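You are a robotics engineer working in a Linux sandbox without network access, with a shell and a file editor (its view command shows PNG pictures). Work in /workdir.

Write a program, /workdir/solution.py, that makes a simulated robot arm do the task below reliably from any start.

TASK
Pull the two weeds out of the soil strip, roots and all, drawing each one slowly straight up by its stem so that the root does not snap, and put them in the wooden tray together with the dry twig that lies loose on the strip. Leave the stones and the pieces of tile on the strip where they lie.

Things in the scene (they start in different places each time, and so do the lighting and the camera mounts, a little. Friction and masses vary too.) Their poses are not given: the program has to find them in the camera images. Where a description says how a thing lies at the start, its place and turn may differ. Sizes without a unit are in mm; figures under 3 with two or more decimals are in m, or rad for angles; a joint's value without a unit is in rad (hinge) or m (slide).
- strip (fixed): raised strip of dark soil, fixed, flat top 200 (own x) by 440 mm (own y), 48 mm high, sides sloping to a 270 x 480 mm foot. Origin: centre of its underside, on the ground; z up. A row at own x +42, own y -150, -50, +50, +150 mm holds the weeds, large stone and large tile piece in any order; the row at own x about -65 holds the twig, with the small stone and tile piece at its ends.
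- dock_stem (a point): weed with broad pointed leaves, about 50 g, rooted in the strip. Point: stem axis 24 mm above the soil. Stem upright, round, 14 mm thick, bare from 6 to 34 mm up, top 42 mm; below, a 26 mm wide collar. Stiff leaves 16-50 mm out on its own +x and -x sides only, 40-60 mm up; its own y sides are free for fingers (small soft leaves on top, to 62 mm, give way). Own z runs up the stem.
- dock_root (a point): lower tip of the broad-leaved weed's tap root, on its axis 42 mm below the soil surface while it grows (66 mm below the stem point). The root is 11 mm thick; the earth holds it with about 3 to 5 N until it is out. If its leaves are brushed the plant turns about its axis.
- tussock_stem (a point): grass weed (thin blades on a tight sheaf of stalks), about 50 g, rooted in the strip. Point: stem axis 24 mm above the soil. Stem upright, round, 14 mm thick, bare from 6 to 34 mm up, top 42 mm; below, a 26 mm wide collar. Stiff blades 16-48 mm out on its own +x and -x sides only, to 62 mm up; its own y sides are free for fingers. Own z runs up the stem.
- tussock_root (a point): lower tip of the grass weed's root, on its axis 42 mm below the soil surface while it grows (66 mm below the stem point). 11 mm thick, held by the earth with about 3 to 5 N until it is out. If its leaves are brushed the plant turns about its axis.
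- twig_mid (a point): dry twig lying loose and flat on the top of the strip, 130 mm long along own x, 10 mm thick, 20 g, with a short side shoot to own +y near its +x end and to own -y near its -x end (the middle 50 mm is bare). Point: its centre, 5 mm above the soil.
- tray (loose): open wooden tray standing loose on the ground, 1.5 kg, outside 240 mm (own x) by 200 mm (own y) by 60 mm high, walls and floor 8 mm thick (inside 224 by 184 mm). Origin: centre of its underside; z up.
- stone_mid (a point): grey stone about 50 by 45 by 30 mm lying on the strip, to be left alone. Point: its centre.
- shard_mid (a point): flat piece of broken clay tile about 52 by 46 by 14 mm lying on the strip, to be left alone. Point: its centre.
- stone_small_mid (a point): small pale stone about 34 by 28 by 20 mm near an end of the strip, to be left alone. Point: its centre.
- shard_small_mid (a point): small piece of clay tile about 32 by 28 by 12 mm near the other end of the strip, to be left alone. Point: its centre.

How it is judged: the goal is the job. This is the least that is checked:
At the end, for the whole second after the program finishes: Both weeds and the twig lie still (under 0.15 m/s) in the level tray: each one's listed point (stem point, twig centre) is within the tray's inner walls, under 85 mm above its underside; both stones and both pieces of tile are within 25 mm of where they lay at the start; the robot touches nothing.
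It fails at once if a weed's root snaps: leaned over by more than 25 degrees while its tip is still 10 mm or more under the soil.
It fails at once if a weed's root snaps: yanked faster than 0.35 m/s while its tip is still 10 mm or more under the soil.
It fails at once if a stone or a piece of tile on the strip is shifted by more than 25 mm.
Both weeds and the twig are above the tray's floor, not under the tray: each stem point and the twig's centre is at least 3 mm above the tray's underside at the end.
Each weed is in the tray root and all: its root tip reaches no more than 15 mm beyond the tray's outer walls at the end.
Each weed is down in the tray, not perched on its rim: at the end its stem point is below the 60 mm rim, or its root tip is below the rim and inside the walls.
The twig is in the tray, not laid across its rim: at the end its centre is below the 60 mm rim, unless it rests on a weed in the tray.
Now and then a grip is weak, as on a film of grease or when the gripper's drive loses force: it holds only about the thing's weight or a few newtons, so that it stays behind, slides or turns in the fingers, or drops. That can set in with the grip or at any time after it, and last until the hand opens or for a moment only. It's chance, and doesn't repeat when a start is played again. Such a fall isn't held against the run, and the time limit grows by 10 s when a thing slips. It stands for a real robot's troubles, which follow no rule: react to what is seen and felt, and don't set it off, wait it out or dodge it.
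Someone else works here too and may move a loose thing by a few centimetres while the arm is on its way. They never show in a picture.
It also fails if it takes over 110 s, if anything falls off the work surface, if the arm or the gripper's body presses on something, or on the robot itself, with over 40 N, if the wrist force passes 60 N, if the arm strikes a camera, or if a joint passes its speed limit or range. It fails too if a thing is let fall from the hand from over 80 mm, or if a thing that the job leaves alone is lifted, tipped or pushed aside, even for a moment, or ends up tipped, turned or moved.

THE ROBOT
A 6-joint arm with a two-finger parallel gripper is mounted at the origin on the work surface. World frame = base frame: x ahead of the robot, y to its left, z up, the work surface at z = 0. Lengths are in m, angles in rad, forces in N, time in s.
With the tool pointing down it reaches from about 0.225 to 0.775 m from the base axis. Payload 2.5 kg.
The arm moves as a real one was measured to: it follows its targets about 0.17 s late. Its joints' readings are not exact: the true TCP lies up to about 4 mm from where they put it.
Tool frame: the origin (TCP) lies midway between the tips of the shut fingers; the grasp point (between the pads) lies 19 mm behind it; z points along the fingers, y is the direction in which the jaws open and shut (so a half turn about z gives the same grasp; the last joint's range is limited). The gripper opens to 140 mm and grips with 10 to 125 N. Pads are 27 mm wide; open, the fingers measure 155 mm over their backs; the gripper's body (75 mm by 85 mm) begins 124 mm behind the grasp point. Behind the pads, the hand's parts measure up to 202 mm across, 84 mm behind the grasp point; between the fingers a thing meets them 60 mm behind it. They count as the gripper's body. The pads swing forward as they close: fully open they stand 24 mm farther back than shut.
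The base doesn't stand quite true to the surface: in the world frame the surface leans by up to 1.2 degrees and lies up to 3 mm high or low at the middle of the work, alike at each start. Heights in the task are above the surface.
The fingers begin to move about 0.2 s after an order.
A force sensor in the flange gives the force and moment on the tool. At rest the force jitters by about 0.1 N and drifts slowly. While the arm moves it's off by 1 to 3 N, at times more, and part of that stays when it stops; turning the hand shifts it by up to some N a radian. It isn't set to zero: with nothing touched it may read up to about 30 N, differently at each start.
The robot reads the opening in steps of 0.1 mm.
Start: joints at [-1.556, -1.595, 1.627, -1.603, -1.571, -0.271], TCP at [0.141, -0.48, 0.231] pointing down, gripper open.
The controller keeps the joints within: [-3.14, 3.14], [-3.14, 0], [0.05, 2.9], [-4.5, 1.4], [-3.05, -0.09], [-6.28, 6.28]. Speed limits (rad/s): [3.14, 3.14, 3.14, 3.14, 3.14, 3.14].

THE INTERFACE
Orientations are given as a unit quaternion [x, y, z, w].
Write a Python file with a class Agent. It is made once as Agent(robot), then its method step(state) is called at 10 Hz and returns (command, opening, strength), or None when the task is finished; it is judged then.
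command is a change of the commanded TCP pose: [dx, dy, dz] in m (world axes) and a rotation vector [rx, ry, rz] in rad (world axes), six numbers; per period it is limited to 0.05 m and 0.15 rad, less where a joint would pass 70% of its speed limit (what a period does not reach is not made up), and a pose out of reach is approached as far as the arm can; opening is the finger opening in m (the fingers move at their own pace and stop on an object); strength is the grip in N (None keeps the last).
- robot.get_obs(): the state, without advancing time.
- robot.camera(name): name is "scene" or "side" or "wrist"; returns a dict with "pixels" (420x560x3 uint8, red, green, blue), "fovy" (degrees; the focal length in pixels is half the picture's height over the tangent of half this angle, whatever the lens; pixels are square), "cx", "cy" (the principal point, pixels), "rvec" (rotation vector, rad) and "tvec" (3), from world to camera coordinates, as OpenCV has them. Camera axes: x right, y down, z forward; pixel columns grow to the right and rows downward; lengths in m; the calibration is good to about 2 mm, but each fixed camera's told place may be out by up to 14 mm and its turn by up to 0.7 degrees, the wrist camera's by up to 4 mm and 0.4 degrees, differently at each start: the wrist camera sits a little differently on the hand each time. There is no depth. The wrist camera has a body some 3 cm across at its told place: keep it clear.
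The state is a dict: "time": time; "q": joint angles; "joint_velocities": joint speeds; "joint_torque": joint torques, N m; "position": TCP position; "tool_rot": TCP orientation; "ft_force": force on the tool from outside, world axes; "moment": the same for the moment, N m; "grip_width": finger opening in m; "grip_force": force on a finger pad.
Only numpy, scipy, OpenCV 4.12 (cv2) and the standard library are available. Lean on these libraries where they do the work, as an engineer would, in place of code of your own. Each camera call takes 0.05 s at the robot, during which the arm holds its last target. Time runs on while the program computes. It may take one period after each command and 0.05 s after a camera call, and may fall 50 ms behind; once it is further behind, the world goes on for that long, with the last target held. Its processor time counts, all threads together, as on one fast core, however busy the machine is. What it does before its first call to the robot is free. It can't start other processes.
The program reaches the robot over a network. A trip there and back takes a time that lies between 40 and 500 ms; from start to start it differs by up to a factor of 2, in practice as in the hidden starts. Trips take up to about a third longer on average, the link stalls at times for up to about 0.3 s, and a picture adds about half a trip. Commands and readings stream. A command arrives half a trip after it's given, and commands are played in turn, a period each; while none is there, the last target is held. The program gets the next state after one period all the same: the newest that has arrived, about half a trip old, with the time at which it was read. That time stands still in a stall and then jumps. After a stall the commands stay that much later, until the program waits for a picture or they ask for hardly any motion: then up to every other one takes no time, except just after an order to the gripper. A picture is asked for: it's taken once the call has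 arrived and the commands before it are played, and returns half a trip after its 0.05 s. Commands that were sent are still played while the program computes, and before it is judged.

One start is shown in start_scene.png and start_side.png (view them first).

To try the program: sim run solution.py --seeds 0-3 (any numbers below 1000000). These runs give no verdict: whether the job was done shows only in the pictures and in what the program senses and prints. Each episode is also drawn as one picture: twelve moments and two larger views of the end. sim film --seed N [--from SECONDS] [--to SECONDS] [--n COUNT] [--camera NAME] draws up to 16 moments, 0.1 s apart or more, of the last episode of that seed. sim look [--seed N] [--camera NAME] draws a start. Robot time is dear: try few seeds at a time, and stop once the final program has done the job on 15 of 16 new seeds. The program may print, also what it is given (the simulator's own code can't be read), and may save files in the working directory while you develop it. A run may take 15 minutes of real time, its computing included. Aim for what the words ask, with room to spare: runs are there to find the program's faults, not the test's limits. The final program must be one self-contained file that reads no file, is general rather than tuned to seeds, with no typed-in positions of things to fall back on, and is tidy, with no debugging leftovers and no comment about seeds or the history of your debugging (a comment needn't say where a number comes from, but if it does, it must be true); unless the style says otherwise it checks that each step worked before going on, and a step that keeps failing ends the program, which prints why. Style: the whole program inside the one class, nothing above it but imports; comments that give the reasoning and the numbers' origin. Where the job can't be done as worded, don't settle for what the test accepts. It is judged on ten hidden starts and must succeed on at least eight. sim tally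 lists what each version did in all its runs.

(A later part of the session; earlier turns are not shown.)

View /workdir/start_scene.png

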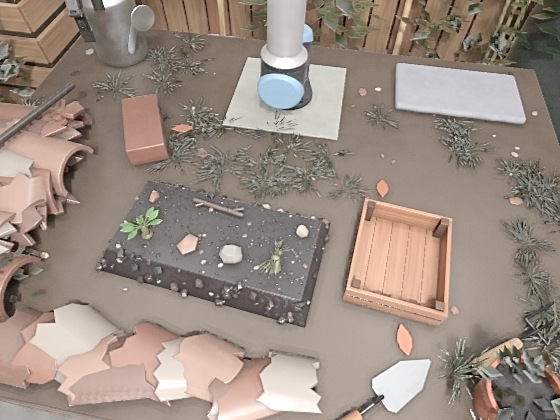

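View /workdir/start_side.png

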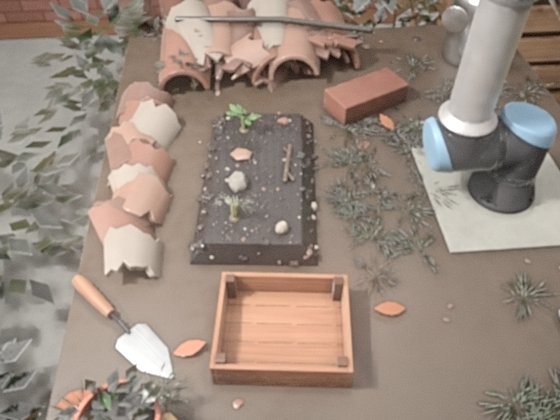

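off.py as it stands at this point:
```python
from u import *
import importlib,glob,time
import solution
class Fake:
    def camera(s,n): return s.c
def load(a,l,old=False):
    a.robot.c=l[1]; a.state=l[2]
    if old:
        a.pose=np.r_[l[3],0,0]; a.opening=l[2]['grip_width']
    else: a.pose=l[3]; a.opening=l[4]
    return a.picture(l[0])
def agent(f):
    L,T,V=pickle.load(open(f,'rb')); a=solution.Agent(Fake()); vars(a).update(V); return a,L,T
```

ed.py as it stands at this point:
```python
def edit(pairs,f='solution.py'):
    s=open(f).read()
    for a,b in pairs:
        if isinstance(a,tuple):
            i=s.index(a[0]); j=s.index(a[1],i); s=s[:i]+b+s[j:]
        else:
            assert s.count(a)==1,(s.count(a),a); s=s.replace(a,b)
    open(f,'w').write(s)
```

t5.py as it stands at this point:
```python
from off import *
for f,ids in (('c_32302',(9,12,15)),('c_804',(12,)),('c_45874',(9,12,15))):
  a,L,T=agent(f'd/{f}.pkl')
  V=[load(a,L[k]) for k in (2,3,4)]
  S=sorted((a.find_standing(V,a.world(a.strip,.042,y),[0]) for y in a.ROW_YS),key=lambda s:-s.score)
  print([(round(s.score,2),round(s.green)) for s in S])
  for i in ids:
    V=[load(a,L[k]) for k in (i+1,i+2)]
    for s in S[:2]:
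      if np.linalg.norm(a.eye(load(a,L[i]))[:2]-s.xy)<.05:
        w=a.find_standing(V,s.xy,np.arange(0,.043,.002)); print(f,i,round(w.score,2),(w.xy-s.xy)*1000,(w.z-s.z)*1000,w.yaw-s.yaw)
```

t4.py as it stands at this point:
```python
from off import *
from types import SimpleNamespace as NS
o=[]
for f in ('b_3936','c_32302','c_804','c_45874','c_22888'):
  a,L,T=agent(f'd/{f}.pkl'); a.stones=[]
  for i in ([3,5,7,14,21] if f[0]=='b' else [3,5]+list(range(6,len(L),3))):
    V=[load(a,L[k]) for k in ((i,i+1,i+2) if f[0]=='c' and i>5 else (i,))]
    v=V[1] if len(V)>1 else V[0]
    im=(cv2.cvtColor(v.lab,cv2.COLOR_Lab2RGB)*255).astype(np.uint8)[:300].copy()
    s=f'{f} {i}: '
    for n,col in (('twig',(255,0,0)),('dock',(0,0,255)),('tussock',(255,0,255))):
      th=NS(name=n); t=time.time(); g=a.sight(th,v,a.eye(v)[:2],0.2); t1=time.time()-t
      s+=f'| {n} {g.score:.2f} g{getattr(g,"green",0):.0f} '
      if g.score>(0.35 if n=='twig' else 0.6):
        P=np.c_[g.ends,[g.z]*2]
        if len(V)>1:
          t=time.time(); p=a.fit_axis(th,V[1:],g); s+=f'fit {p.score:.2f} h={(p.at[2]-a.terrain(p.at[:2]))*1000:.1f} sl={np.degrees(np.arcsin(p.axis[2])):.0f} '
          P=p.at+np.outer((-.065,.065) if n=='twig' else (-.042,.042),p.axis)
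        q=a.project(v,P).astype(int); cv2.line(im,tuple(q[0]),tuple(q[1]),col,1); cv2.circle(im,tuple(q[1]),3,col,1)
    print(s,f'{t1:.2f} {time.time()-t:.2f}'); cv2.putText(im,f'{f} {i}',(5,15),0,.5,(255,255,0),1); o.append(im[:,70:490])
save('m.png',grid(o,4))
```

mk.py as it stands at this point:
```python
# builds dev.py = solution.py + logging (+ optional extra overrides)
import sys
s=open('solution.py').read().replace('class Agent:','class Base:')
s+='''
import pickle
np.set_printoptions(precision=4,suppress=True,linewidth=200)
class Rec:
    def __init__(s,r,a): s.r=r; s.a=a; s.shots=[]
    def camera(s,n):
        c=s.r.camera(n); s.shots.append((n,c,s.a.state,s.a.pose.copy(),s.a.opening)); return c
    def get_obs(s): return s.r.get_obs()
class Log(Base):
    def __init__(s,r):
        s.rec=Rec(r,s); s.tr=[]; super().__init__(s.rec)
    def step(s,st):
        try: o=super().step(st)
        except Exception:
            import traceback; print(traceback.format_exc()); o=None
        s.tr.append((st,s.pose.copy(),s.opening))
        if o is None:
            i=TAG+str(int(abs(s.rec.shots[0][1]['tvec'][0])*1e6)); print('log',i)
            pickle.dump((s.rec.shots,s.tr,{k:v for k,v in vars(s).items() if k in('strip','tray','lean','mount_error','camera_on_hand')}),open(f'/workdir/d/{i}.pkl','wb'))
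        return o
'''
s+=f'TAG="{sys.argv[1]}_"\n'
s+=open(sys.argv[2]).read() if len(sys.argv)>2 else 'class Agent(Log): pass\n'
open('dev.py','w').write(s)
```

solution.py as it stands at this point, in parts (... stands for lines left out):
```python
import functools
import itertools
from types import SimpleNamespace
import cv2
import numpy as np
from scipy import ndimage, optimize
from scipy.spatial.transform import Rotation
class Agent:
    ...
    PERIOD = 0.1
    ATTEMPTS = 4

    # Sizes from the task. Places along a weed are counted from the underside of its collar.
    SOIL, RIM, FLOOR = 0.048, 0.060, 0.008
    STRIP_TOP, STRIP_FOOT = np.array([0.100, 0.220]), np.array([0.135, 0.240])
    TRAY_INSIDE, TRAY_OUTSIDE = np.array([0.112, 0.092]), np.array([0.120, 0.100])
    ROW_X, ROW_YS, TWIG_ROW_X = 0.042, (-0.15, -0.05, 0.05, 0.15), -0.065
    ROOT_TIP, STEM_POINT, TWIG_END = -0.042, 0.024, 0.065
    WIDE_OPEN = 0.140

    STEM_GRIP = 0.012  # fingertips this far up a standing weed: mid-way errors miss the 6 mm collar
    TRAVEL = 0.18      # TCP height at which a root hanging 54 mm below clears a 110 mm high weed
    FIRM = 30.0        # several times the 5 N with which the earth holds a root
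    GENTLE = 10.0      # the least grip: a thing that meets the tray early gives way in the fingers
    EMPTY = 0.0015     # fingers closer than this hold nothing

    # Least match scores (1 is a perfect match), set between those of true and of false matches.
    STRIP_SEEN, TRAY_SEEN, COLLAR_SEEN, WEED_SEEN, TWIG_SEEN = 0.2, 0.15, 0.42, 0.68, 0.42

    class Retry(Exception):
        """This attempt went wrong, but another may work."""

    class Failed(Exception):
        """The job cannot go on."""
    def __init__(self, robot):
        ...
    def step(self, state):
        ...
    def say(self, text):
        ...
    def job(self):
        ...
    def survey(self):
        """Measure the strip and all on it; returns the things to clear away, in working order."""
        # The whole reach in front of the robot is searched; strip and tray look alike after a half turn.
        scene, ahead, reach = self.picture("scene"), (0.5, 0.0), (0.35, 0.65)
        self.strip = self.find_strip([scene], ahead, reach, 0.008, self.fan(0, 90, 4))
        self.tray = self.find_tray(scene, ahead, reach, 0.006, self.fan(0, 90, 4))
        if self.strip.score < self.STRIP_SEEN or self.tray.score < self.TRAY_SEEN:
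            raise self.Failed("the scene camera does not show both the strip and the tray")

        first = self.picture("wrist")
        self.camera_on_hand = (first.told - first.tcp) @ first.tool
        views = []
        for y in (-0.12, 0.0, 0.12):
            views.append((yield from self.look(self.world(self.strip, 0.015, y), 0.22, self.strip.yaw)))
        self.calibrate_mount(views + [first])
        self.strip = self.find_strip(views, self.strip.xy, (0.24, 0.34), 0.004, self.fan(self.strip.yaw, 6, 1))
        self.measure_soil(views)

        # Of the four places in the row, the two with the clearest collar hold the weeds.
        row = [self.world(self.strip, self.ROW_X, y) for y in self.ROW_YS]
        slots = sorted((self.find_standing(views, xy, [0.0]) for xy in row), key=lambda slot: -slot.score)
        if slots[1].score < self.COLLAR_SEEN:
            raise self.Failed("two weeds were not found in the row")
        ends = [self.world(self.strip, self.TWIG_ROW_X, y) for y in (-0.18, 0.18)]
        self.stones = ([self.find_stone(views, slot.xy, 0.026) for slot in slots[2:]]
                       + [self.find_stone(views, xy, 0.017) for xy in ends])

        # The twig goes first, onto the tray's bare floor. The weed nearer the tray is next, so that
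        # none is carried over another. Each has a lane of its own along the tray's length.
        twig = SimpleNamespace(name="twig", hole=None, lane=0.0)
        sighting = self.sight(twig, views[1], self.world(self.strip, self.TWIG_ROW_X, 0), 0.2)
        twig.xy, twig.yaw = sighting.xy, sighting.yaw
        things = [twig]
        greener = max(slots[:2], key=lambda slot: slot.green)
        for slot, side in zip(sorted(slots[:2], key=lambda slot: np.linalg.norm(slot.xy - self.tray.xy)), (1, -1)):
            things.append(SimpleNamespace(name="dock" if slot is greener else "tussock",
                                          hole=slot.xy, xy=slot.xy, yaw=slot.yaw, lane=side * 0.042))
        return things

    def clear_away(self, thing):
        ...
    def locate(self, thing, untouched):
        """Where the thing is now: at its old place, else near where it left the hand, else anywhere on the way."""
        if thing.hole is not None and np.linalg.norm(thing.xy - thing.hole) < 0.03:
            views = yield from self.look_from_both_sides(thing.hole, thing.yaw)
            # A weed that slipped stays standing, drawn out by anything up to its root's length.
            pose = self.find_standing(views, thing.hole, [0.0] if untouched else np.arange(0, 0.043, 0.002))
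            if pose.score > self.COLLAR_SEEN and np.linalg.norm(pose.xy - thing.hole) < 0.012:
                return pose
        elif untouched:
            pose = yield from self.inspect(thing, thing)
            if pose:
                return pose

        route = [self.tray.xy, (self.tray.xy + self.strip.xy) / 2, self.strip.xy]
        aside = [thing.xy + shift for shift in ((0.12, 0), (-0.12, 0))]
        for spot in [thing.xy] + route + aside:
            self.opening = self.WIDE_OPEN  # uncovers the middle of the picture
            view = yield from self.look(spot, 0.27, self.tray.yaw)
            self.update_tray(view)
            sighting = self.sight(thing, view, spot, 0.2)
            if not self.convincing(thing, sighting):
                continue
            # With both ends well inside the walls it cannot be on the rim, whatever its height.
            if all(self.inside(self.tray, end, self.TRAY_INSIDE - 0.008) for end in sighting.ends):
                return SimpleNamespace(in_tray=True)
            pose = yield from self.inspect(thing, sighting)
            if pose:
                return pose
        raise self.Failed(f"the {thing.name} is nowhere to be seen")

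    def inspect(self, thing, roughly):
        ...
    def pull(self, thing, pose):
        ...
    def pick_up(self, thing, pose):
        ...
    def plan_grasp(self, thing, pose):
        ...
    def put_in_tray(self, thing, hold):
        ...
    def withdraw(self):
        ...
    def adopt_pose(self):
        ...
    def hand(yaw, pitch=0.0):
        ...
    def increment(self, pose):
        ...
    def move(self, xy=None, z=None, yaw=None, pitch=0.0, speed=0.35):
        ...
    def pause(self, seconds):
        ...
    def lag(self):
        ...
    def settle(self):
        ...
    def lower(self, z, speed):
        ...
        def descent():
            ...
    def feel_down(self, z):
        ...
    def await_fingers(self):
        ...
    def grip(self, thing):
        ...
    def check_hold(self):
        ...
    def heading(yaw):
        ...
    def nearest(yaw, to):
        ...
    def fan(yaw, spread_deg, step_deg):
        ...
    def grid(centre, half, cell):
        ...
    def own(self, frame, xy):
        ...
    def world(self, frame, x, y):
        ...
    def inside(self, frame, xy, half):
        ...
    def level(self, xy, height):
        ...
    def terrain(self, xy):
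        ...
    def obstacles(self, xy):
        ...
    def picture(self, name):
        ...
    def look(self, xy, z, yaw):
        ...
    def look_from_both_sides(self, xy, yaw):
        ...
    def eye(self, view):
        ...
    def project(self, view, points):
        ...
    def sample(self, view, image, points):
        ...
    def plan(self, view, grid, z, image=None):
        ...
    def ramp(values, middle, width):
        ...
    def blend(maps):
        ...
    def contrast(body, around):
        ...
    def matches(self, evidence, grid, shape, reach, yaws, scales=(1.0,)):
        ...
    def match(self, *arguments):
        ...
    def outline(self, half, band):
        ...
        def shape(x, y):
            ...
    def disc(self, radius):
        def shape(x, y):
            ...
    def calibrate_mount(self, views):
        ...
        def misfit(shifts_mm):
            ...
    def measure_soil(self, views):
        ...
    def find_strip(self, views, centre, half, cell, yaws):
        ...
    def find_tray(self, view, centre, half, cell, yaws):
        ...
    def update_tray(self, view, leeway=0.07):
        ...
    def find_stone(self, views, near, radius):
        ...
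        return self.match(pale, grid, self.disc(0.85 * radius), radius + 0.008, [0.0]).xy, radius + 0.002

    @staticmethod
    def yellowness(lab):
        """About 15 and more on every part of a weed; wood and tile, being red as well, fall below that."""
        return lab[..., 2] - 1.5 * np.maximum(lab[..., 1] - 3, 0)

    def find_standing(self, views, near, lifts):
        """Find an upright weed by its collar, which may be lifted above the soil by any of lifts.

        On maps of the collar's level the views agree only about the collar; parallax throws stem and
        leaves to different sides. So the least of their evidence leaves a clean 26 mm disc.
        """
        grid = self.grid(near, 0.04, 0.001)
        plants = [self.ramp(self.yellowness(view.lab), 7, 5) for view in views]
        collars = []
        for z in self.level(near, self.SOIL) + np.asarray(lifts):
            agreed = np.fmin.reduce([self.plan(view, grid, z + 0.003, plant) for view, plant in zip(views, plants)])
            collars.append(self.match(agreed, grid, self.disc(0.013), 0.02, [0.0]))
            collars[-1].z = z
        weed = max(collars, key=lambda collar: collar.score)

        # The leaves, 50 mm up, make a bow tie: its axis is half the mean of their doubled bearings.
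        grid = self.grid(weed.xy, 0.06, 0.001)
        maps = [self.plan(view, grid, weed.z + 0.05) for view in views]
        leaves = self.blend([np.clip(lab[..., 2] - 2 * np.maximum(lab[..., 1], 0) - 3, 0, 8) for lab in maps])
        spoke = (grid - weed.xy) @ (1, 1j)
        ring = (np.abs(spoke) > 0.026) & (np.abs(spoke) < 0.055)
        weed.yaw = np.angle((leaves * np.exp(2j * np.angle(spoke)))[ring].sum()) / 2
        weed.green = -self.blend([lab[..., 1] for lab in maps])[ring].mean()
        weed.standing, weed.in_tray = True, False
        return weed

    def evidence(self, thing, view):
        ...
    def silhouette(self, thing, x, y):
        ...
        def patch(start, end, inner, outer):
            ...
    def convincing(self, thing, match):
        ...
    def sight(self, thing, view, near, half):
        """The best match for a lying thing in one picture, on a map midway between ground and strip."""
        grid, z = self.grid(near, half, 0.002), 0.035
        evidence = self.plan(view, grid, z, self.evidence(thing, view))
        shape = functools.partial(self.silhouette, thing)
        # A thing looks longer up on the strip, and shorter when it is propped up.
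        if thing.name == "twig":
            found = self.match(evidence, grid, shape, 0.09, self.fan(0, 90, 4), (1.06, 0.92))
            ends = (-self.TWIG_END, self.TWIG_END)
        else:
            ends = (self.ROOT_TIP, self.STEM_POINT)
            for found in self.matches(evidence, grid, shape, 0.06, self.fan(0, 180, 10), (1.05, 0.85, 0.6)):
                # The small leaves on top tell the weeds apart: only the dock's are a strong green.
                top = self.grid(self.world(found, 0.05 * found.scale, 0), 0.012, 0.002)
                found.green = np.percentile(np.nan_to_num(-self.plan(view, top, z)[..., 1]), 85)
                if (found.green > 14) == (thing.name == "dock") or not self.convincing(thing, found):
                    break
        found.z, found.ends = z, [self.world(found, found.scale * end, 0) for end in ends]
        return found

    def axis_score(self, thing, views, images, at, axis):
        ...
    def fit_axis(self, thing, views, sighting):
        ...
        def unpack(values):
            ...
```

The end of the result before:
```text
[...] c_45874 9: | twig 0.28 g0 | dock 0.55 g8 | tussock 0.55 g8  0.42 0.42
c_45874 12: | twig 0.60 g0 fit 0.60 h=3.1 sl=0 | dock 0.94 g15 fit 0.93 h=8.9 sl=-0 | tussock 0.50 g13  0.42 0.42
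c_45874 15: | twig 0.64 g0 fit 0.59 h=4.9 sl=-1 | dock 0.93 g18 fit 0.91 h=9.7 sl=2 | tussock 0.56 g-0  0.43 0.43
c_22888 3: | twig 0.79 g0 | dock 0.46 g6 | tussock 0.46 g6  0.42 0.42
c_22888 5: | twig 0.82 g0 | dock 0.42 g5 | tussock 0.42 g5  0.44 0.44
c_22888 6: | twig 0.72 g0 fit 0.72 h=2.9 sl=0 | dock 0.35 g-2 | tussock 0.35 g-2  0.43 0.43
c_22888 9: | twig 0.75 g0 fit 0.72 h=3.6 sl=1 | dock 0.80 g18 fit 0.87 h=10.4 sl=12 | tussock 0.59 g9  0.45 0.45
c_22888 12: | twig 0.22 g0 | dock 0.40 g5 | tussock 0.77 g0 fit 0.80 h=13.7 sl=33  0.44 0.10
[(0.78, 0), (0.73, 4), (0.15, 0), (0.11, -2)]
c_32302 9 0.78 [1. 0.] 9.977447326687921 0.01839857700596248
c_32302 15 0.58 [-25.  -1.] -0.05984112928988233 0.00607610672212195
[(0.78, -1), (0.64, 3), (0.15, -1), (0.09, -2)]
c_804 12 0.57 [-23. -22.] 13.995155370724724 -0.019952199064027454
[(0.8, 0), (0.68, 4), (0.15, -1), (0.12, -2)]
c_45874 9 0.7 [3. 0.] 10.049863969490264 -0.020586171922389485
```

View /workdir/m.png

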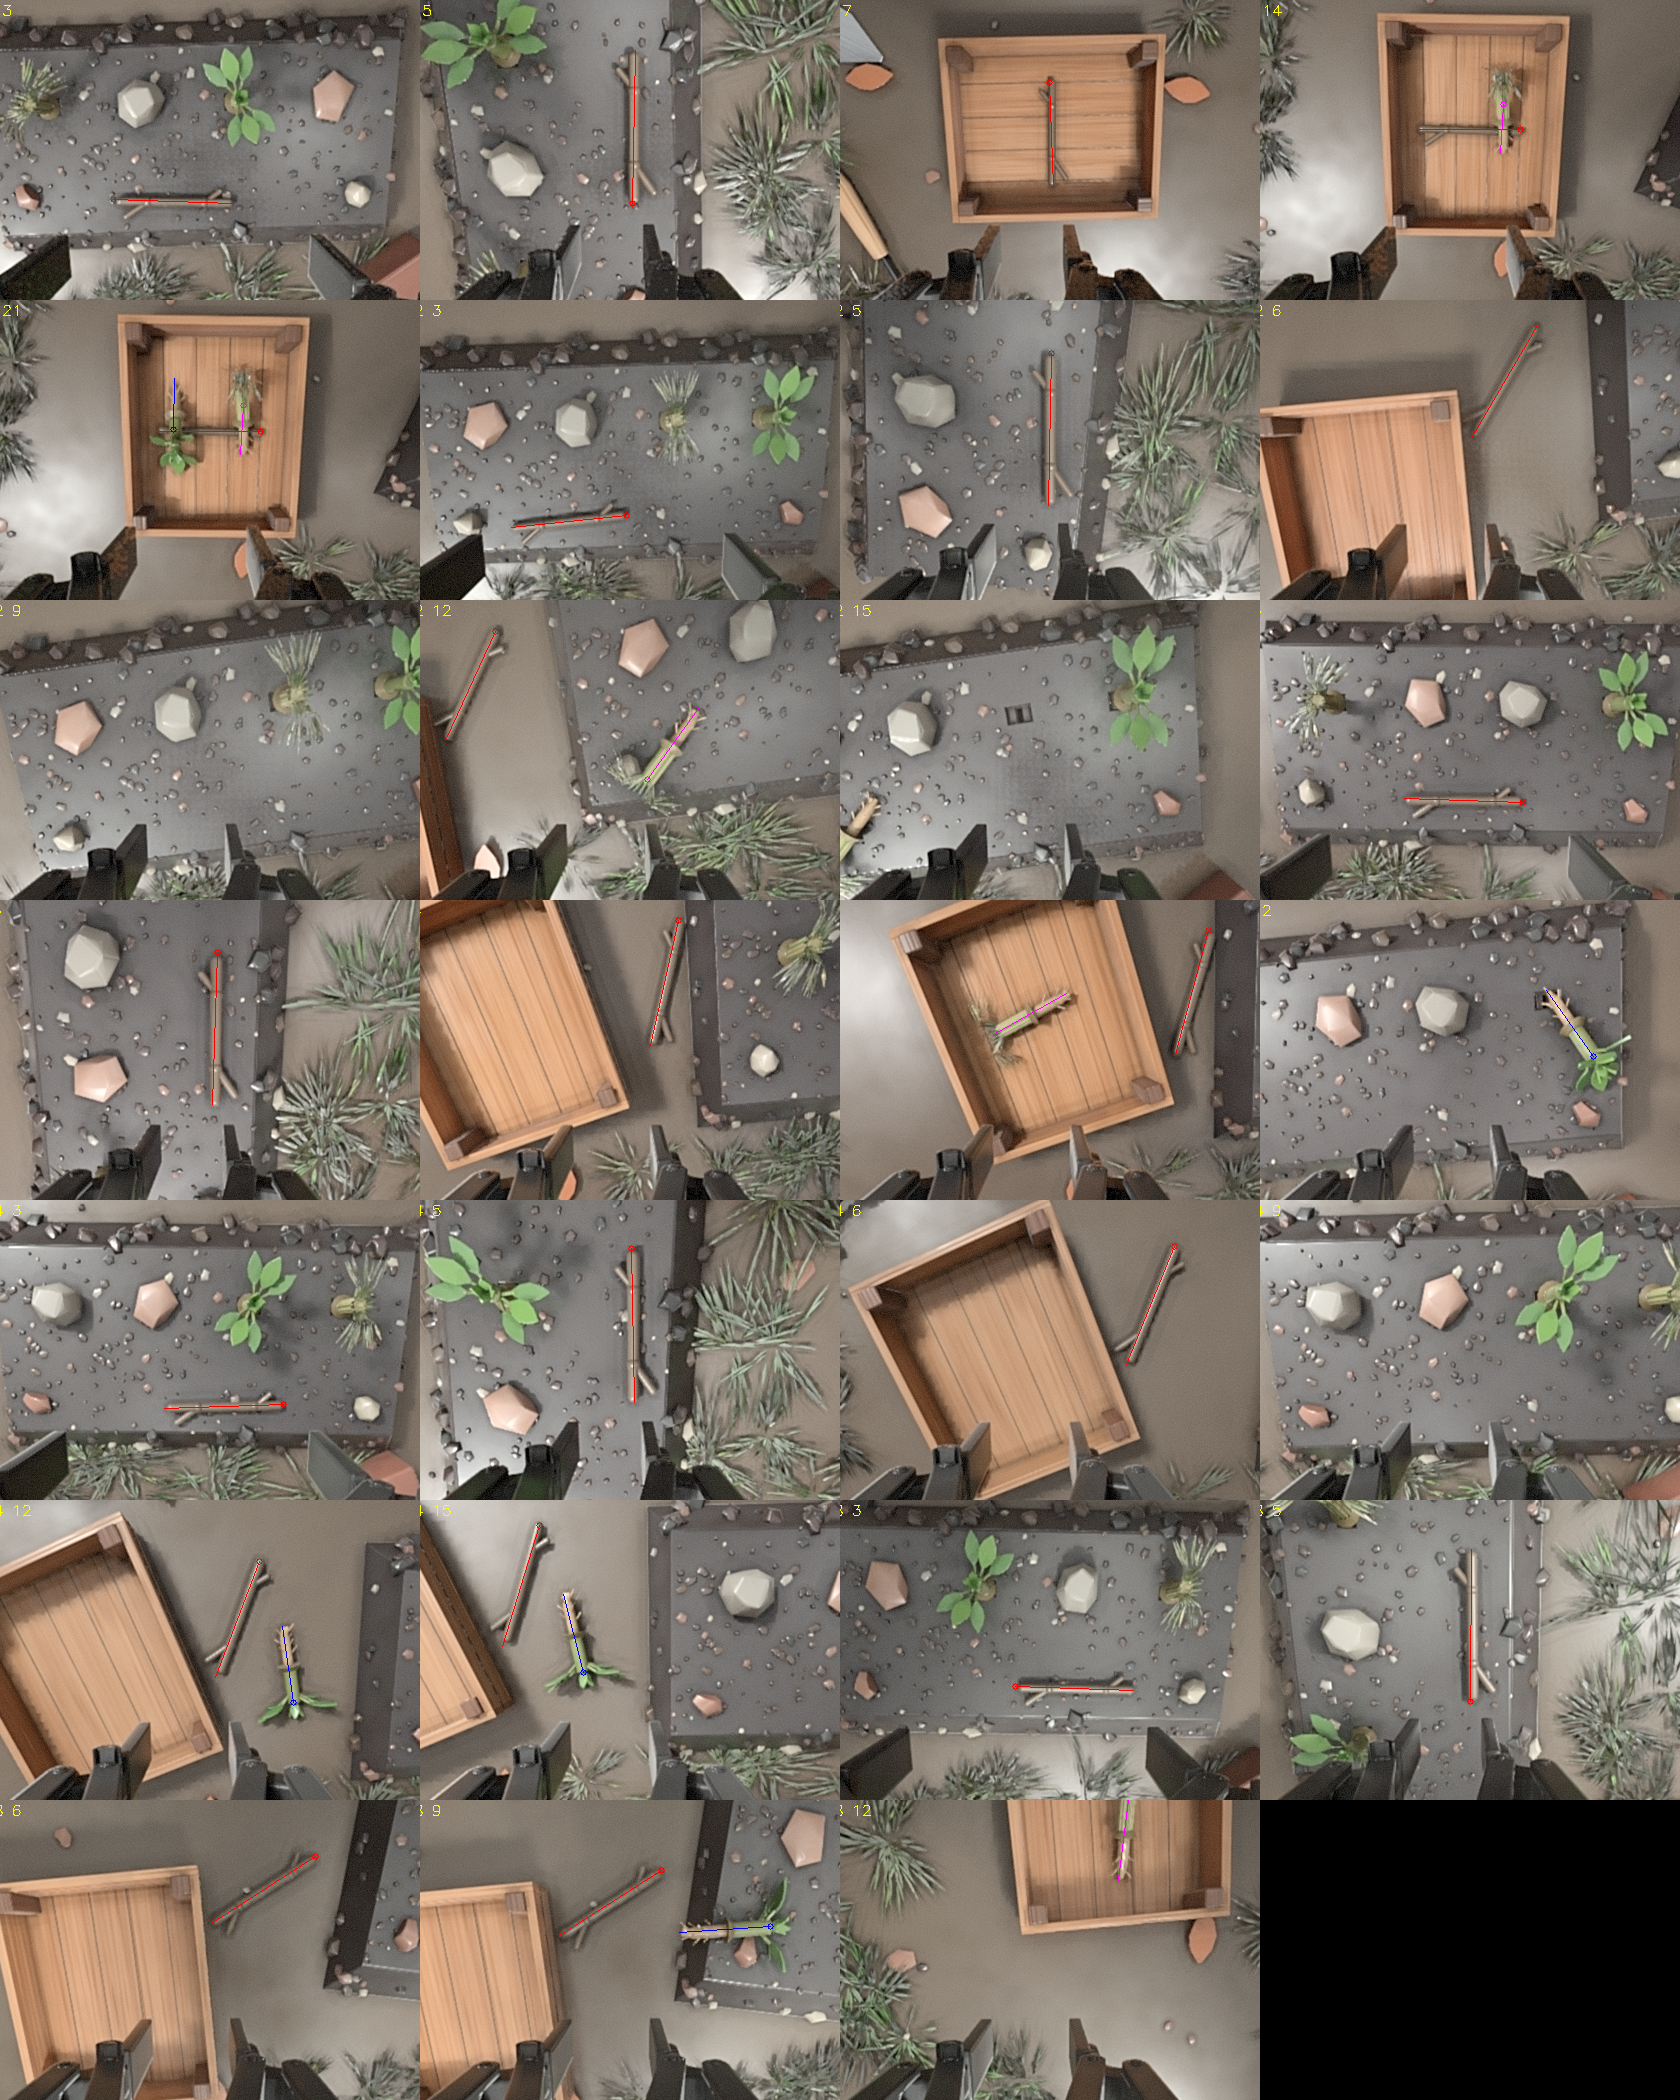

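```bash
cd /workdir; cat > t6.py <<'E'
from off import *
o=[]
for f,i in (('c_32302',9),('c_32302',15),('c_45874',9)):
  a,L,T=agent(f'd/{f}.pkl')
  V=[load(a,L[k]) for k in (2,3,4)]
  S=sorted((a.find_standing(V,a.world(a.strip,.042,y),[0]) for y in a.ROW_YS),key=lambda s:-s.score)
  s=min(S[:2],key=lambda s:np.linalg.norm(a.eye(load(a,L[i]))[:2]-s.xy))
  V=[load(a,L[k]) for k in (i+1,i+2)]
  g=a.grid(s.xy,.05,.0004)
  for k,v in zip((i+1,i+2),V): o.append(np.nan_to_num(a.plan(v,g,s.z,L[k][1]['pixels'].astype(np.float32))).astype(np.uint8))
  for h in (0.003,0.013,0.023,0.033,0.043):
    m=np.fmin.reduce([a.plan(v,g,s.z+h,a.ramp(a.yellowness(v.lab),7,5)) for v in V]); o.append(np.dstack([np.uint8(127+127*m)]*3))
save('m.png',grid(o,7))
E
python3 t6.py; sim film --seed 1 --from 48 --to 58 --n 12 --camera side
```

View /workdir/m.png

```text
picture: /workdir/pics/part_0_1.png
```

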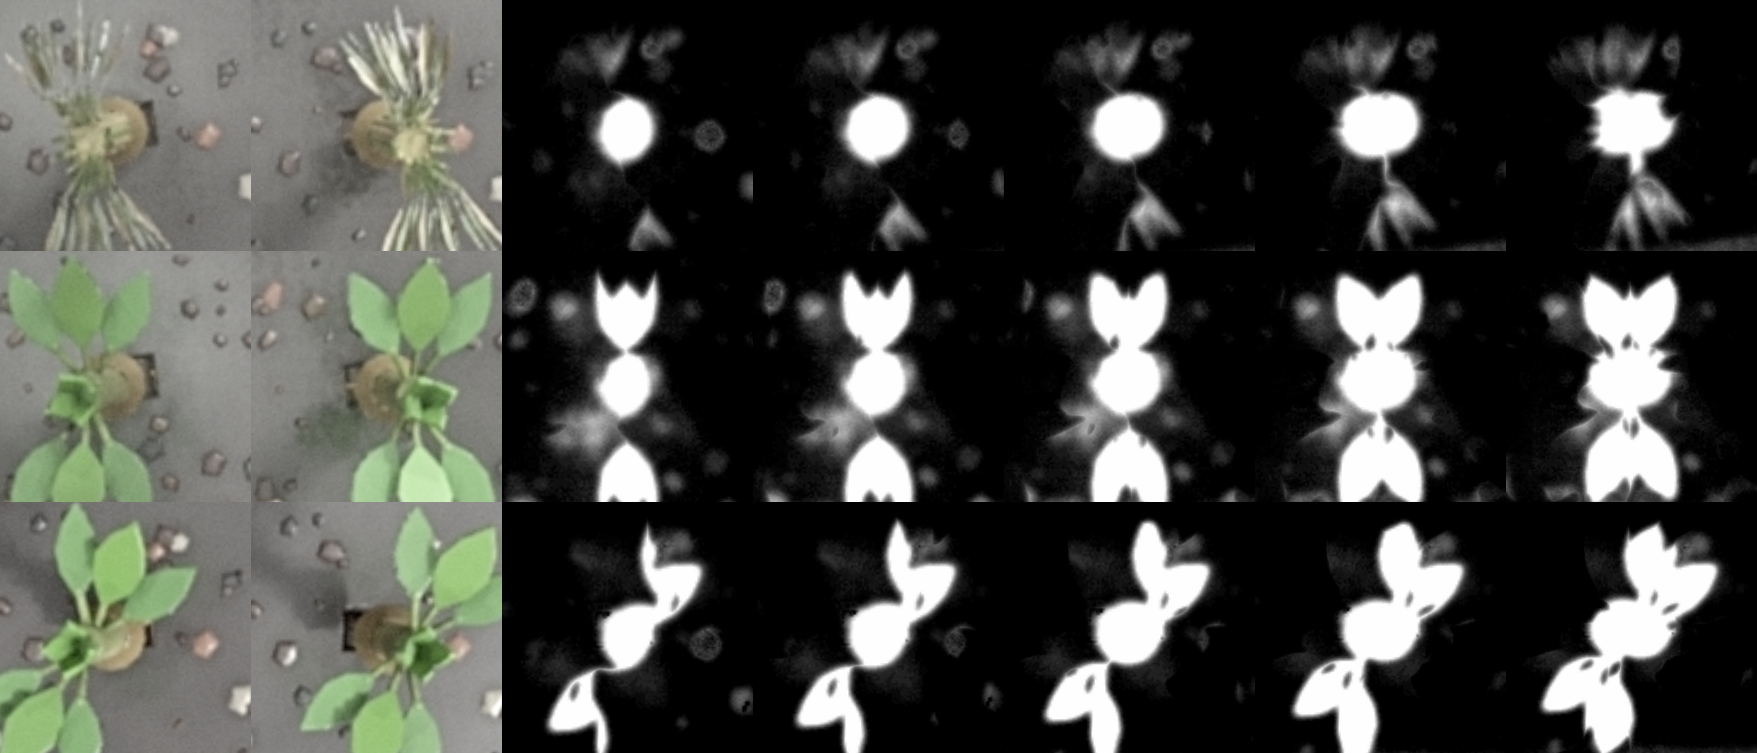

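```bash
cd /workdir; python3 - <<'E'
from ed import edit
edit([
(("    def find_standing(","        # The leaves, 50 mm up"),'''    def measure_lift(self, views, hole):
        """How far a weed has been drawn out: the height at which its leaves coincide in two views, less their own."""
        grid = self.grid(hole, 0.06, 0.001)
        plants = [np.clip(self.yellowness(view.lab) - 4, 0, 12) for view in views]
        lifts = np.arange(0, 0.043, 0.002)

        def mismatch(lift):
            z = self.level(hole, self.SOIL) + lift + self.LEAVES
            one, other = [np.nan_to_num(self.plan(view, grid, z, plant)) for view, plant in zip(views, plants)]
            return ((one - other) ** 2).sum() / (one ** 2 + other ** 2 + 1e-6).sum()
        return min(lifts, key=mismatch)

    def find_standing(self, views, near, leeway, lift=0.0):
        """Find an upright weed by its collar, within leeway of a place.

        On maps of the collar's level the views agree only about the collar; parallax throws stem and
        leaves to different sides. So the least of their evidence leaves a clean 26 mm disc. Where
        broad leaves still overlap, all views show a strong green, and that counts for nothing.
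        """
        grid, z = self.grid(near, leeway + 0.02, 0.001), self.level(near, self.SOIL) + lift
        maps = [self.plan(view, grid, z + 0.003) for view in views]
        plant = np.fmin.reduce([self.ramp(self.yellowness(lab), 8, 5) for lab in maps])
        leaf = np.fmin.reduce([np.clip((-lab[..., 1] - 8) / 6, 0, 1) for lab in maps])
        weed = next(collar for collar in self.matches(plant - 1.5 * leaf, grid, self.disc(0.013), 0.02, [0.0])
                    if np.linalg.norm(collar.xy - near) < leeway or collar.score < 0)
        weed.z = z

'''),
("The leaves, 50 mm up, make","The leaves make"),
("weed.z + 0.05)","z + self.LEAVES)"),
("ROOT_TIP, STEM_POINT, TWIG_END = -0.042, 0.024, 0.065","ROOT_TIP, STEM_POINT, LEAVES, TWIG_END = -0.042, 0.024, 0.050, 0.065"),
("self.find_standing(views, xy, [0.0])","self.find_standing(views, xy, 0.025)"),
(("            pose = self.find_standing(views, thing.hole","                return pose"),'''            pose = self.find_standing(views, thing.hole, 0.012, 0.0 if untouched else self.measure_lift(views, thing.hole))
            if pose.score > self.COLLAR_SEEN:
'''),
("1.5 * np.maximum(lab[..., 1] - 3, 0)","2.5 * np.maximum(lab[..., 1] - 5, 0)"),
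("[..., 1]), 85)","[..., 1]), 92)"),
("found.green > 14","found.green > 13"),
("0.42, 0.68, 0.42","0.42, 0.65, 0.4"),
])
E
cat > t5.py <<'E'
from off import *
for f,ids in (('b_3936',(7,14)),('c_32302',(9,12,15)),('c_804',(12,)),('c_45874',(9,12,15)),('c_22888',())):
  a,L,T=agent(f'd/{f}.pkl')
  V=[load(a,L[k]) for k in (2,3,4)]
  S=sorted((a.find_standing(V,a.world(a.strip,.042,y),.025) for y in a.ROW_YS),key=lambda s:-s.score)
  print([(round(s.score,2),round(s.green,1),a.own(a.strip,s.xy)) for s in S])
  a.LEAVES=0.03; print(' leaves',[[a.measure_lift(W,s.xy)+.03 for W in (V[:2],V[1:])] for s in S[:2]]); a.LEAVES=.05
  for i in ids:
    V=[load(a,L[k]) for k in (i+1,i+2)]
    for s in S[:2]:
      if np.linalg.norm((a.eye(V[0])+a.eye(V[1]))[:2]/2-s.xy)<.05:
        l=a.measure_lift(V,s.xy); w=a.find_standing(V,s.xy,.012,l); print(f,i,round(w.score,2),(w.xy-s.xy)*1000,l*1000,w.yaw-s.yaw)
E
python3 t5.py; python3 t4.py | cut -c1-140
```

```text
[(0.71, np.float64(3.4), array([ 0.0451, -0.0506])), (0.69, np.float64(-0.5), array([0.0472, 0.1487])), (0.12, np.float64(-0.6), array([0.0378, 0.0585])), (0.05, np.float64(-1.0), array([ 0.0327, -0.1412]))]
 leaves [[np.float64(0.044), np.float64(0.044)], [np.float64(0.03), np.float64(0.044)]]
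b_3936 7 0.8 [-1. -1.] 0.0 0.20282200205746237
b_3936 14 0.75 [0. 0.] 0.0 -0.003654036500364277
[(0.78, np.float64(0.3), array([ 0.04  , -0.0497])), (0.75, np.float64(4.3), array([ 0.038 , -0.1494])), (0.12, np.float64(-0.4), array([0.0314, 0.0537])), (0.1, np.float64(-1.6), array([0.0327, 0.1616]))]
 leaves [[np.float64(0.03), np.float64(0.041999999999999996)], [np.float64(0.048), np.float64(0.034)]]
c_32302 9 0.78 [2. 0.] 0.0 0.011873716306583931
c_32302 15 0.65 [1. 0.] 22.0 0.035720906385538355
[(0.77, np.float64(-0.8), array([0.0423, 0.154 ])), (0.63, np.float64(3.1), array([ 0.0424, -0.145 ])), (0.12, np.float64(-1.4), array([ 0.0512, -0.0368])), (0.07, np.float64(-2.3), array([0.0619, 0.0362]))]
 leaves [[np.float64(0.03), np.float64(0.04)], [np.float64(0.044), np.float64(0.03)]]
c_804 12 0.51 [-1. -9.] 0.0 -0.011500359537999827
[(0.82, np.float64(-0.3), array([ 0.045, -0.146])), (0.73, np.float64(3.6), array([ 0.043, -0.045])), (0.12, np.float64(-0.6), array([0.042, 0.145])), (0.11, np.float64(-1.3), array([0.05 , 0.063]))]
 leaves [[np.float64(0.044), np.float64(0.03)], [np.float64(0.048), np.float64(0.046)]]
c_45874 9 0.73 [2. 0.] 22.0 -0.01951428177005632
[(0.83, np.float64(0.2), array([ 0.043 , -0.1499])), (0.75, np.float64(3.7), array([0.0541, 0.0488])), (0.17, np.float64(0.1), array([ 0.0394, -0.0422])), (0.14, np.float64(-0.5), array([0.0516, 0.1416]))]
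 leaves [[np.float64(0.04), np.float64(0.04)], [np.float64(0.048), np.float64(0.046)]]
b_3936 3: | twig 0.76 g0 | dock 0.48 g26 | tussock 0.48 g26  0.43 0.43
b_3936 5: | twig 0.79 g0 | dock 0.51 g21 | tussock 0.51 g21  0.42 0.42
b_3936 7: | twig 0.78 g0 | dock 0.37 g4 | tussock 0.37 g4  0.41 0.41
b_3936 14: | twig 0.63 g0 | dock 0.57 g1 | tussock 0.84 g4  0.41 0.41
b_3936 21: | twig 0.47 g0 | dock 0.86 g21 | tussock 0.83 g4  0.42 0.42
c_32302 3: | twig 0.82 g0 | dock 0.45 g21 | tussock 0.45 g21  0.42 0.42
c_32302 5: | twig 0.85 g0 | dock 0.35 g9 | tussock 0.35 g9  0.43 0.43
c_32302 6: | twig 0.59 g0 fit 0.59 h=2.4 sl=0 | dock 0.28 g0 | tussock 0.28 g0  0.42 0.42
c_32302 9: | twig 0.25 g0 | dock 0.50 g24 | tussock 0.50 g24  0.41 0.41
c_32302 12: | twig 0.67 g0 fit 0.36 h=-6.7 sl=4 | dock 0.59 g5 | tussock 0.89 g8 fit 0.93 h=12.3 sl=15  0.40 0.10
c_32302 15: | twig 0.30 g0 | dock 0.45 g0 | tussock 0.45 g0  0.40 0.40
c_804 3: | twig 0.78 g0 | dock 0.52 g5 | tussock 0.52 g5  0.39 0.39
c_804 5: | twig 0.81 g0 | dock 0.37 g10 | tussock 0.37 g10  0.41 0.41
c_804 6: | twig 0.56 g0 fit 0.53 h=3.6 sl=1 | dock 0.58 g7 | tussock 0.58 g7  0.41 0.41
c_804 9: | twig 0.58 g0 fit 0.58 h=4.9 sl=-1 | dock 0.63 g6 fit 0.49 h=16.3 sl=-52 | tussock 0.91 g4 fit 0.90 h=18.1 sl=-2  0.41 0.11
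c_804 12: | twig 0.31 g0 | dock 0.97 g25 fit 0.95 h=13.3 sl=33 | tussock 0.49 g9  0.42 0.42
c_45874 3: | twig 0.77 g0 | dock 0.51 g26 | tussock 0.51 g26  0.42 0.42
c_45874 5: | twig 0.81 g0 | dock 0.49 g25 | tussock 0.49 g25  0.41 0.41
c_45874 6: | twig 0.60 g0 fit 0.57 h=1.7 sl=-0 | dock 0.30 g0 | tussock 0.30 g0  0.42 0.42
c_45874 9: | twig 0.28 g0 | dock 0.55 g9 | tussock 0.55 g9  0.41 0.41
c_45874 12: | twig 0.60 g0 fit 0.60 h=3.1 sl=0 | dock 0.96 g16 fit 0.96 h=8.1 sl=1 | tussock 0.50 g14  0.43 0.43
c_45874 15: | twig 0.64 g0 fit 0.59 h=4.9 sl=-1 | dock 0.95 g20 fit 0.94 h=9.5 sl=4 | tussock 0.56 g2  0.43 0.43
c_22888 3: | twig 0.79 g0 | dock 0.46 g7 | tussock 0.46 g7  0.42 0.42
c_22888 5: | twig 0.82 g0 | dock 0.42 g7 | tussock 0.42 g7  0.42 0.42
c_22888 6: | twig 0.72 g0 fit 0.72 h=2.9 sl=0 | dock 0.29 g0 | tussock 0.29 g0  0.41 0.41
c_22888 9: | twig 0.75 g0 fit 0.72 h=3.6 sl=1 | dock 0.82 g20 fit 0.89 h=10.8 sl=9 | tussock 0.58 g10  0.42 0.42
c_22888 12: | twig 0.22 g0 | dock 0.44 g7 | tussock 0.85 g1 fit 0.87 h=14.6 sl=33  0.40 0.09
```

```bash
cd /workdir; cat > t7.py <<'E'
from off import *
for f,ids in (('b_3936',(7,14)),('c_32302',(9,15)),('c_804',(12,)),('c_45874',(9,)),('c_22888',())):
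  a,L,T=agent(f'd/{f}.pkl')
  V0=[load(a,L[k]) for k in (2,3,4)]
  S=sorted((a.find_standing(V0,a.world(a.strip,.042,y),.025) for y in a.ROW_YS),key=lambda s:-s.score)
  C=[(-1,s,V0[:2] if a.own(a.strip,s.xy)[1]<0 else V0[1:]) for s in S[:2]]
  for i in ids:
    V=[load(a,L[k]) for k in (i+1,i+2)]
    C+=[(i,s,V) for s in S[:2] if np.linalg.norm((a.eye(V[0])+a.eye(V[1]))[:2]/2-s.xy)<.05]
  for i,s,V in C:
    g=a.grid(s.xy,.06,.001); r=np.linalg.norm(g-s.xy,axis=-1); out=[]
    H=np.arange(0.02,0.11,.002)
    for fe in (lambda l:np.clip(a.yellowness(l)-2,0,6),lambda l:np.clip(l[...,2]-l[...,1]-2,0,10)):
      P=[cv2.GaussianBlur(fe(v.lab),(0,0),1.5) for v in V]; e=[]
      for h in H:
        x,y=[np.nan_to_num(a.plan(v,g,s.z+h,p))[(r>.027)&(r<.06)] for v,p in zip(V,P)]
        e.append(((x-y)**2).sum()/(x*x+y*y).sum())
      out.append((round(H[np.argmin(e)]*1000),round(float(min(e)),2)))
    # collar by mean of views, near halves
    H=np.arange(-0.01,0.05,.002); g=a.grid(s.xy,.03,.0005); e=[]
    for h in H:
      m=np.fmin.reduce([a.ramp(a.yellowness(a.plan(v,g,s.z+h+.003)),9,9) for v in V])
      def sh(x,y):
        o=np.hypot(x,y)-.013; return a.contrast((o<0)&(o>-.003),(o>=0)&(o<.003))
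      e.append(a.match(m,g,sh,.017,[0]).score)
    print(f,i,'dock' if s.green>2 else 'tuss',out,round(H[np.argmax(e)]*1000),round(max(e),2))
E
python3 t7.py
```

```text
b_3936 -1 dock [(46, 0.06), (46, 0.03)] 4 0.32
b_3936 -1 tuss [(26, 0.35), (40, 0.26)] -10 0.29
b_3936 7 tuss [(38, 0.32), (46, 0.14)] -6 0.45
b_3936 14 dock [(46, 0.12), (46, 0.07)] -4 0.44
c_32302 -1 tuss [(48, 0.13), (52, 0.06)] 0 0.33
c_32302 -1 dock [(42, 0.15), (46, 0.06)] 2 0.32
c_32302 9 tuss [(64, 0.28), (68, 0.23)] 18 0.38
c_32302 15 dock [(72, 0.19), (72, 0.11)] 26 0.33
c_804 -1 tuss [(42, 0.26), (44, 0.18)] -8 0.37
c_804 -1 dock [(40, 0.13), (44, 0.05)] 26 0.35
c_804 12 dock [(20, 0.21), (20, 0.19)] 18 0.17
c_45874 -1 tuss [(36, 0.24), (46, 0.1)] -8 0.43
c_45874 -1 dock [(48, 0.04), (50, 0.02)] 8 0.32
c_45874 9 dock [(72, 0.11), (74, 0.07)] 20 0.4
c_22888 -1 tuss [(24, 0.24), (42, 0.16)] -2 0.34
c_22888 -1 dock [(48, 0.07), (48, 0.03)] 0 0.3
```

```bash
cd /workdir; python3 - <<'E'
from ed import edit
edit([
(("    def measure_lift(","    def find_standing("),'''    def foliage(self, views, stem, z):
        """How leafy each view finds the cells of level z in a ring round a stem, and the cells' bearings.

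        The ring starts at 27 mm because parallax smears stem and collar over what lies within.
        """
        grid = self.grid(stem, 0.06, 0.001)
        spoke = (grid - stem) @ (1, 1j)
        ring = (np.abs(spoke) > 0.027) & (np.abs(spoke) < 0.06)
        maps = [cv2.GaussianBlur(self.plan(view, grid, z), (0, 0), 1.0)[ring] for view in views]
        return [lab[:, 2] - lab[:, 1] - np.maximum(lab[:, 1], 0) - 2 for lab in maps], np.angle(spoke[ring])

    def measure_lift(self, views, hole):
        """How far a weed has been drawn out, from the height at which its leaves coincide in two views."""
        def mismatch(lift):
            leaves, _ = self.foliage(views, hole, self.level(hole, self.SOIL) + lift + self.LEAVES)
            one, other = np.clip(np.nan_to_num(leaves), 0, 10)
            return ((one - other) ** 2).sum() / (one ** 2 + other ** 2 + 1e-6).sum()
        return min(np.arange(0, -self.ROOT_TIP, 0.002), key=mismatch)

'''),
(("        grid = self.grid(weed.xy, 0.06, 0.001)","        weed.standing, weed"),'''        leaves, bearings = self.foliage(views, weed.xy, z + self.LEAVES)
        weed.yaw = np.angle(self.blend(np.clip(leaves, 0, 10)) @ np.exp(2j * bearings)) / 2
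        weed.green = self.blend(np.maximum(leaves, 0)).mean()
'''),
("0.024, 0.050, 0.065","0.024, 0.046, 0.065"),
("0.42, 0.65, 0.4","0.45, 0.7, 0.4"),
("            if pose.score > self.COLLAR_SEEN:\n","""            fallen = not untouched and self.convincing(thing, self.sight(thing, views[0], thing.hole, 0.1))
            if pose.score > self.COLLAR_SEEN and not fallen:
"""),
])
E
sed -i "/a.LEAVES=0.03/d; s/a.own(a.strip,s.xy))/round(s.yaw,2))/" t5.py; python3 t5.py
cat > x_log.py <<'E'
class Verb(Log):
    def sight(s,*a):
        r=super().sight(*a); s.say(f'   sight {a[0].name} {r.score:.2f} {r.xy} g{getattr(r,"green",0):.0f} sc{r.scale}'); return r
    def fit_axis(s,*a):
        r=super().fit_axis(*a); s.say(f'   fit {r.score:.2f} {r.at} h={(r.at[2]-s.terrain(r.at[:2]))*1000:.1f} {r.axis}'); return r
    def find_tray(s,*a):
        r=super().find_tray(*a); s.say(f'   tray {r.score:.2f} {r.xy} {r.yaw:.2f}'); return r
    def find_standing(s,*a):
        r=super().find_standing(*a)
        if len(a[0])==2: s.say(f'   standing {r.score:.2f} {(r.xy-a[1])*1000} {r.yaw:.2f} lift {a[3]}')
        return r
    def axis_score(s,t,v,*a):
        r=super().axis_score(t,v,*a)
        if len(v)==1: s.say(f'   hover {r}')
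        return r
    def grip(s,t):
        z=s.pose[2]-s.terrain(s.pose[:2])
        yield from super().grip(t); s.say(f'   grip {s.state["grip_width"]*1000:.1f} at {z*1000:.1f}')
    def lower(s,*a):
        r=yield from super().lower(*a)
        if not r: s.say('   lower stopped')
        return r
class Agent(Verb): pass
E
python3 mk.py e x_log.py; sim run dev.py --seeds 5-7
```

```text
[(0.71, np.float64(6.0), np.float64(0.2)), (0.69, np.float64(1.1), np.float64(-1.03)), (0.12, np.float64(0.3), np.float64(-1.54)), (0.05, np.float64(0.1), np.float64(-1.5))]
b_3936 7 0.78 [-1. -1.] 2.0 0.12085462202913788
b_3936 14 0.75 [0. 0.] 0.0 -0.004731703950586141
[(0.78, np.float64(0.9), np.float64(0.18)), (0.75, np.float64(6.9), np.float64(-0.04)), (0.12, np.float64(0.2), np.float64(-0.65)), (0.1, np.float64(0.3), np.float64(-1.46))]
c_32302 9 0.77 [0. 0.] 22.0 0.053762323156040515
c_32302 15 0.61 [1. 0.] 26.000000000000004 0.02577444311080919
[(0.77, np.float64(0.6), np.float64(-0.37)), (0.63, np.float64(6.6), np.float64(0.5)), (0.12, np.float64(0.1), np.float64(1.21)), (0.07, np.float64(0.1), np.float64(1.35))]
c_804 12 0.51 [-1. -9.] 0.0 0.007014115414345767
[(0.82, np.float64(1.1), np.float64(-0.03)), (0.73, np.float64(6.4), np.float64(-0.46)), (0.12, np.float64(0.1), np.float64(1.52)), (0.11, np.float64(0.1), np.float64(-1.32))]
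c_45874 9 0.69 [ 2. -1.] 26.000000000000004 -0.03037402855724758
[(0.83, np.float64(1.4), np.float64(-0.31)), (0.75, np.float64(6.0), np.float64(-0.59)), (0.17, np.float64(0.2), np.float64(1.47)), (0.14, np.float64(0.2), np.float64(1.37))]
seed 5: ran (8.05 s, 0.37 s of it while the program computed)
  peaks (forces smoothed over 0.04 s; joint_speed as a share of its limit): {'wrist_N': 1.14, 'joint_speed': 0.24}
  printed:
      0.0 s     tray 0.58 [0.518 0.432] -0.24
      6.2 s  stopped: two weeds were not found in the row
    log e_44199
seed 6: ran (72.8 s, 4.79 s of it while the program computed)
  peaks (forces smoothed over 0.04 s; joint_speed as a share of its limit): {'wrist_N': 17.46, 'joint_speed': 0.47}
  printed:
      0.0 s     tray 0.60 [0.488 0.384] -0.10
      5.4 s     sight twig 0.81 [ 0.469  -0.0877] g0 sc1.06
      9.6 s     sight twig 0.82 [ 0.469  -0.0897] g0 sc1.06
      9.6 s     fit 0.87 [ 0.4728 -0.0892  0.0522] h=5.8 [-0.028  -0.9994  0.0222]
     11.2 s     hover [0.86]
     16.3 s     grip 7.5 at 2.8
     17.9 s  twig: it slipped out of the fingers
     20.7 s     sight twig 0.80 [ 0.4727 -0.0891] g0 sc1.06
     24.7 s     sight twig 0.80 [ 0.4767 -0.0891] g0 sc1.06
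     24.7 s     fit 0.87 [ 0.4722 -0.091   0.0528] h=6.3 [ 0.0356  0.9994 -0.0011]
     26.3 s     hover [0.8589]
     31.4 s     grip 7.5 at 2.9
     35.6 s     tray 0.42 [0.472 0.392] -0.10
     36.4 s     tray 0.45 [0.472 0.392] -0.10
     42.1 s     tray 0.69 [0.472 0.392] -0.10
     42.1 s     sight twig 0.71 [0.47  0.394] g0 sc0.92
     42.1 s  the twig is in the tray
     46.0 s     standing 0.83 [-1. -1.] 0.45 lift 0.0
     49.5 s     grip 12.1 at 12.0
     55.2 s     tray 0.32 [0.472 0.392] -0.10
     60.2 s     tray 0.69 [0.472 0.392] -0.10
     60.2 s     sight tussock 0.67 [0.504 0.432] g6 sc0.85
     61.2 s     tray 0.69 [0.472 0.392] -0.10
     61.2 s     sight tussock 0.67 [0.506 0.432] g5 sc0.85
     63.3 s     sight tussock 0.40 [ 0.588 -0.05 ] g7 sc0.85
     65.3 s     sight tussock 0.49 [ 0.638 -0.016] g20 sc0.6
     68.5 s     tray 0.49 [0.472 0.394] -0.10
     68.5 s     sight tussock 0.68 [0.506 0.432] g5 sc0.85
     70.7 s     tray 0.39 [0.472 0.392] -0.10
     70.7 s     sight tussock 0.56 [0.45  0.432] g4 sc0.6
     70.7 s  stopped: the tussock is nowhere to be seen
    log e_25241
seed 7: ran (73.47 s, 2.23 s of it while the program computed)
  peaks (forces smoothed over 0.04 s; joint_speed as a share of its limit): {'wrist_N': 22.6, 'joint_speed': 0.48}
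  printed:
      0.0 s     tray 0.66 [0.5   0.378] -0.24
      6.1 s     sight twig 0.77 [ 0.4732 -0.0975] g0 sc1.06
     10.5 s     sight twig 0.81 [ 0.4752 -0.0935] g0 sc1.06
     10.5 s     fit 0.88 [ 0.4783 -0.0922  0.0511] h=4.7 [ 0.0725  0.9973 -0.0113]
     12.6 s     hover [0.8619]
     18.7 s     grip 7.5 at 2.9
     22.8 s     tray 0.45 [0.49  0.378] -0.24
     23.7 s     tray 0.46 [0.49  0.378] -0.24
     29.8 s     tray 0.69 [0.49  0.378] -0.24
     29.8 s     sight twig 0.73 [0.49  0.378] g0 sc0.92
     29.8 s  the twig is in the tray
     34.2 s     standing 0.86 [1. 0.] -0.41 lift 0.0
     38.2 s     grip 12.2 at 12.0
     44.6 s     tray 0.28 [0.49  0.378] -0.24
     50.2 s     tray 0.69 [0.49  0.378] -0.24
     50.2 s     sight tussock 0.83 [0.526 0.412] g6 sc0.6
     50.2 s  the tussock is in the tray
     55.2 s     standing 0.73 [1. 0.] 0.39 lift 0.0
     59.2 s     grip 12.2 at 12.0
     65.7 s     tray 0.27 [0.488 0.378] -0.24
     71.2 s     tray 0.71 [0.49  0.378] -0.24
     71.2 s     sight dock 0.85 [0.498 0.334] g17 sc0.85
     71.2 s  the dock is in the tray
     71.2 s  done: both weeds and the twig were seen in the tray
    log e_1135
seed 5 drawn, picture: /workdir/pics/film_14_5.png
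seed 6 drawn, picture: /workdir/pics/film_14_6.png
seed 7 drawn, picture: /workdir/pics/film_14_7.png
3 run
```

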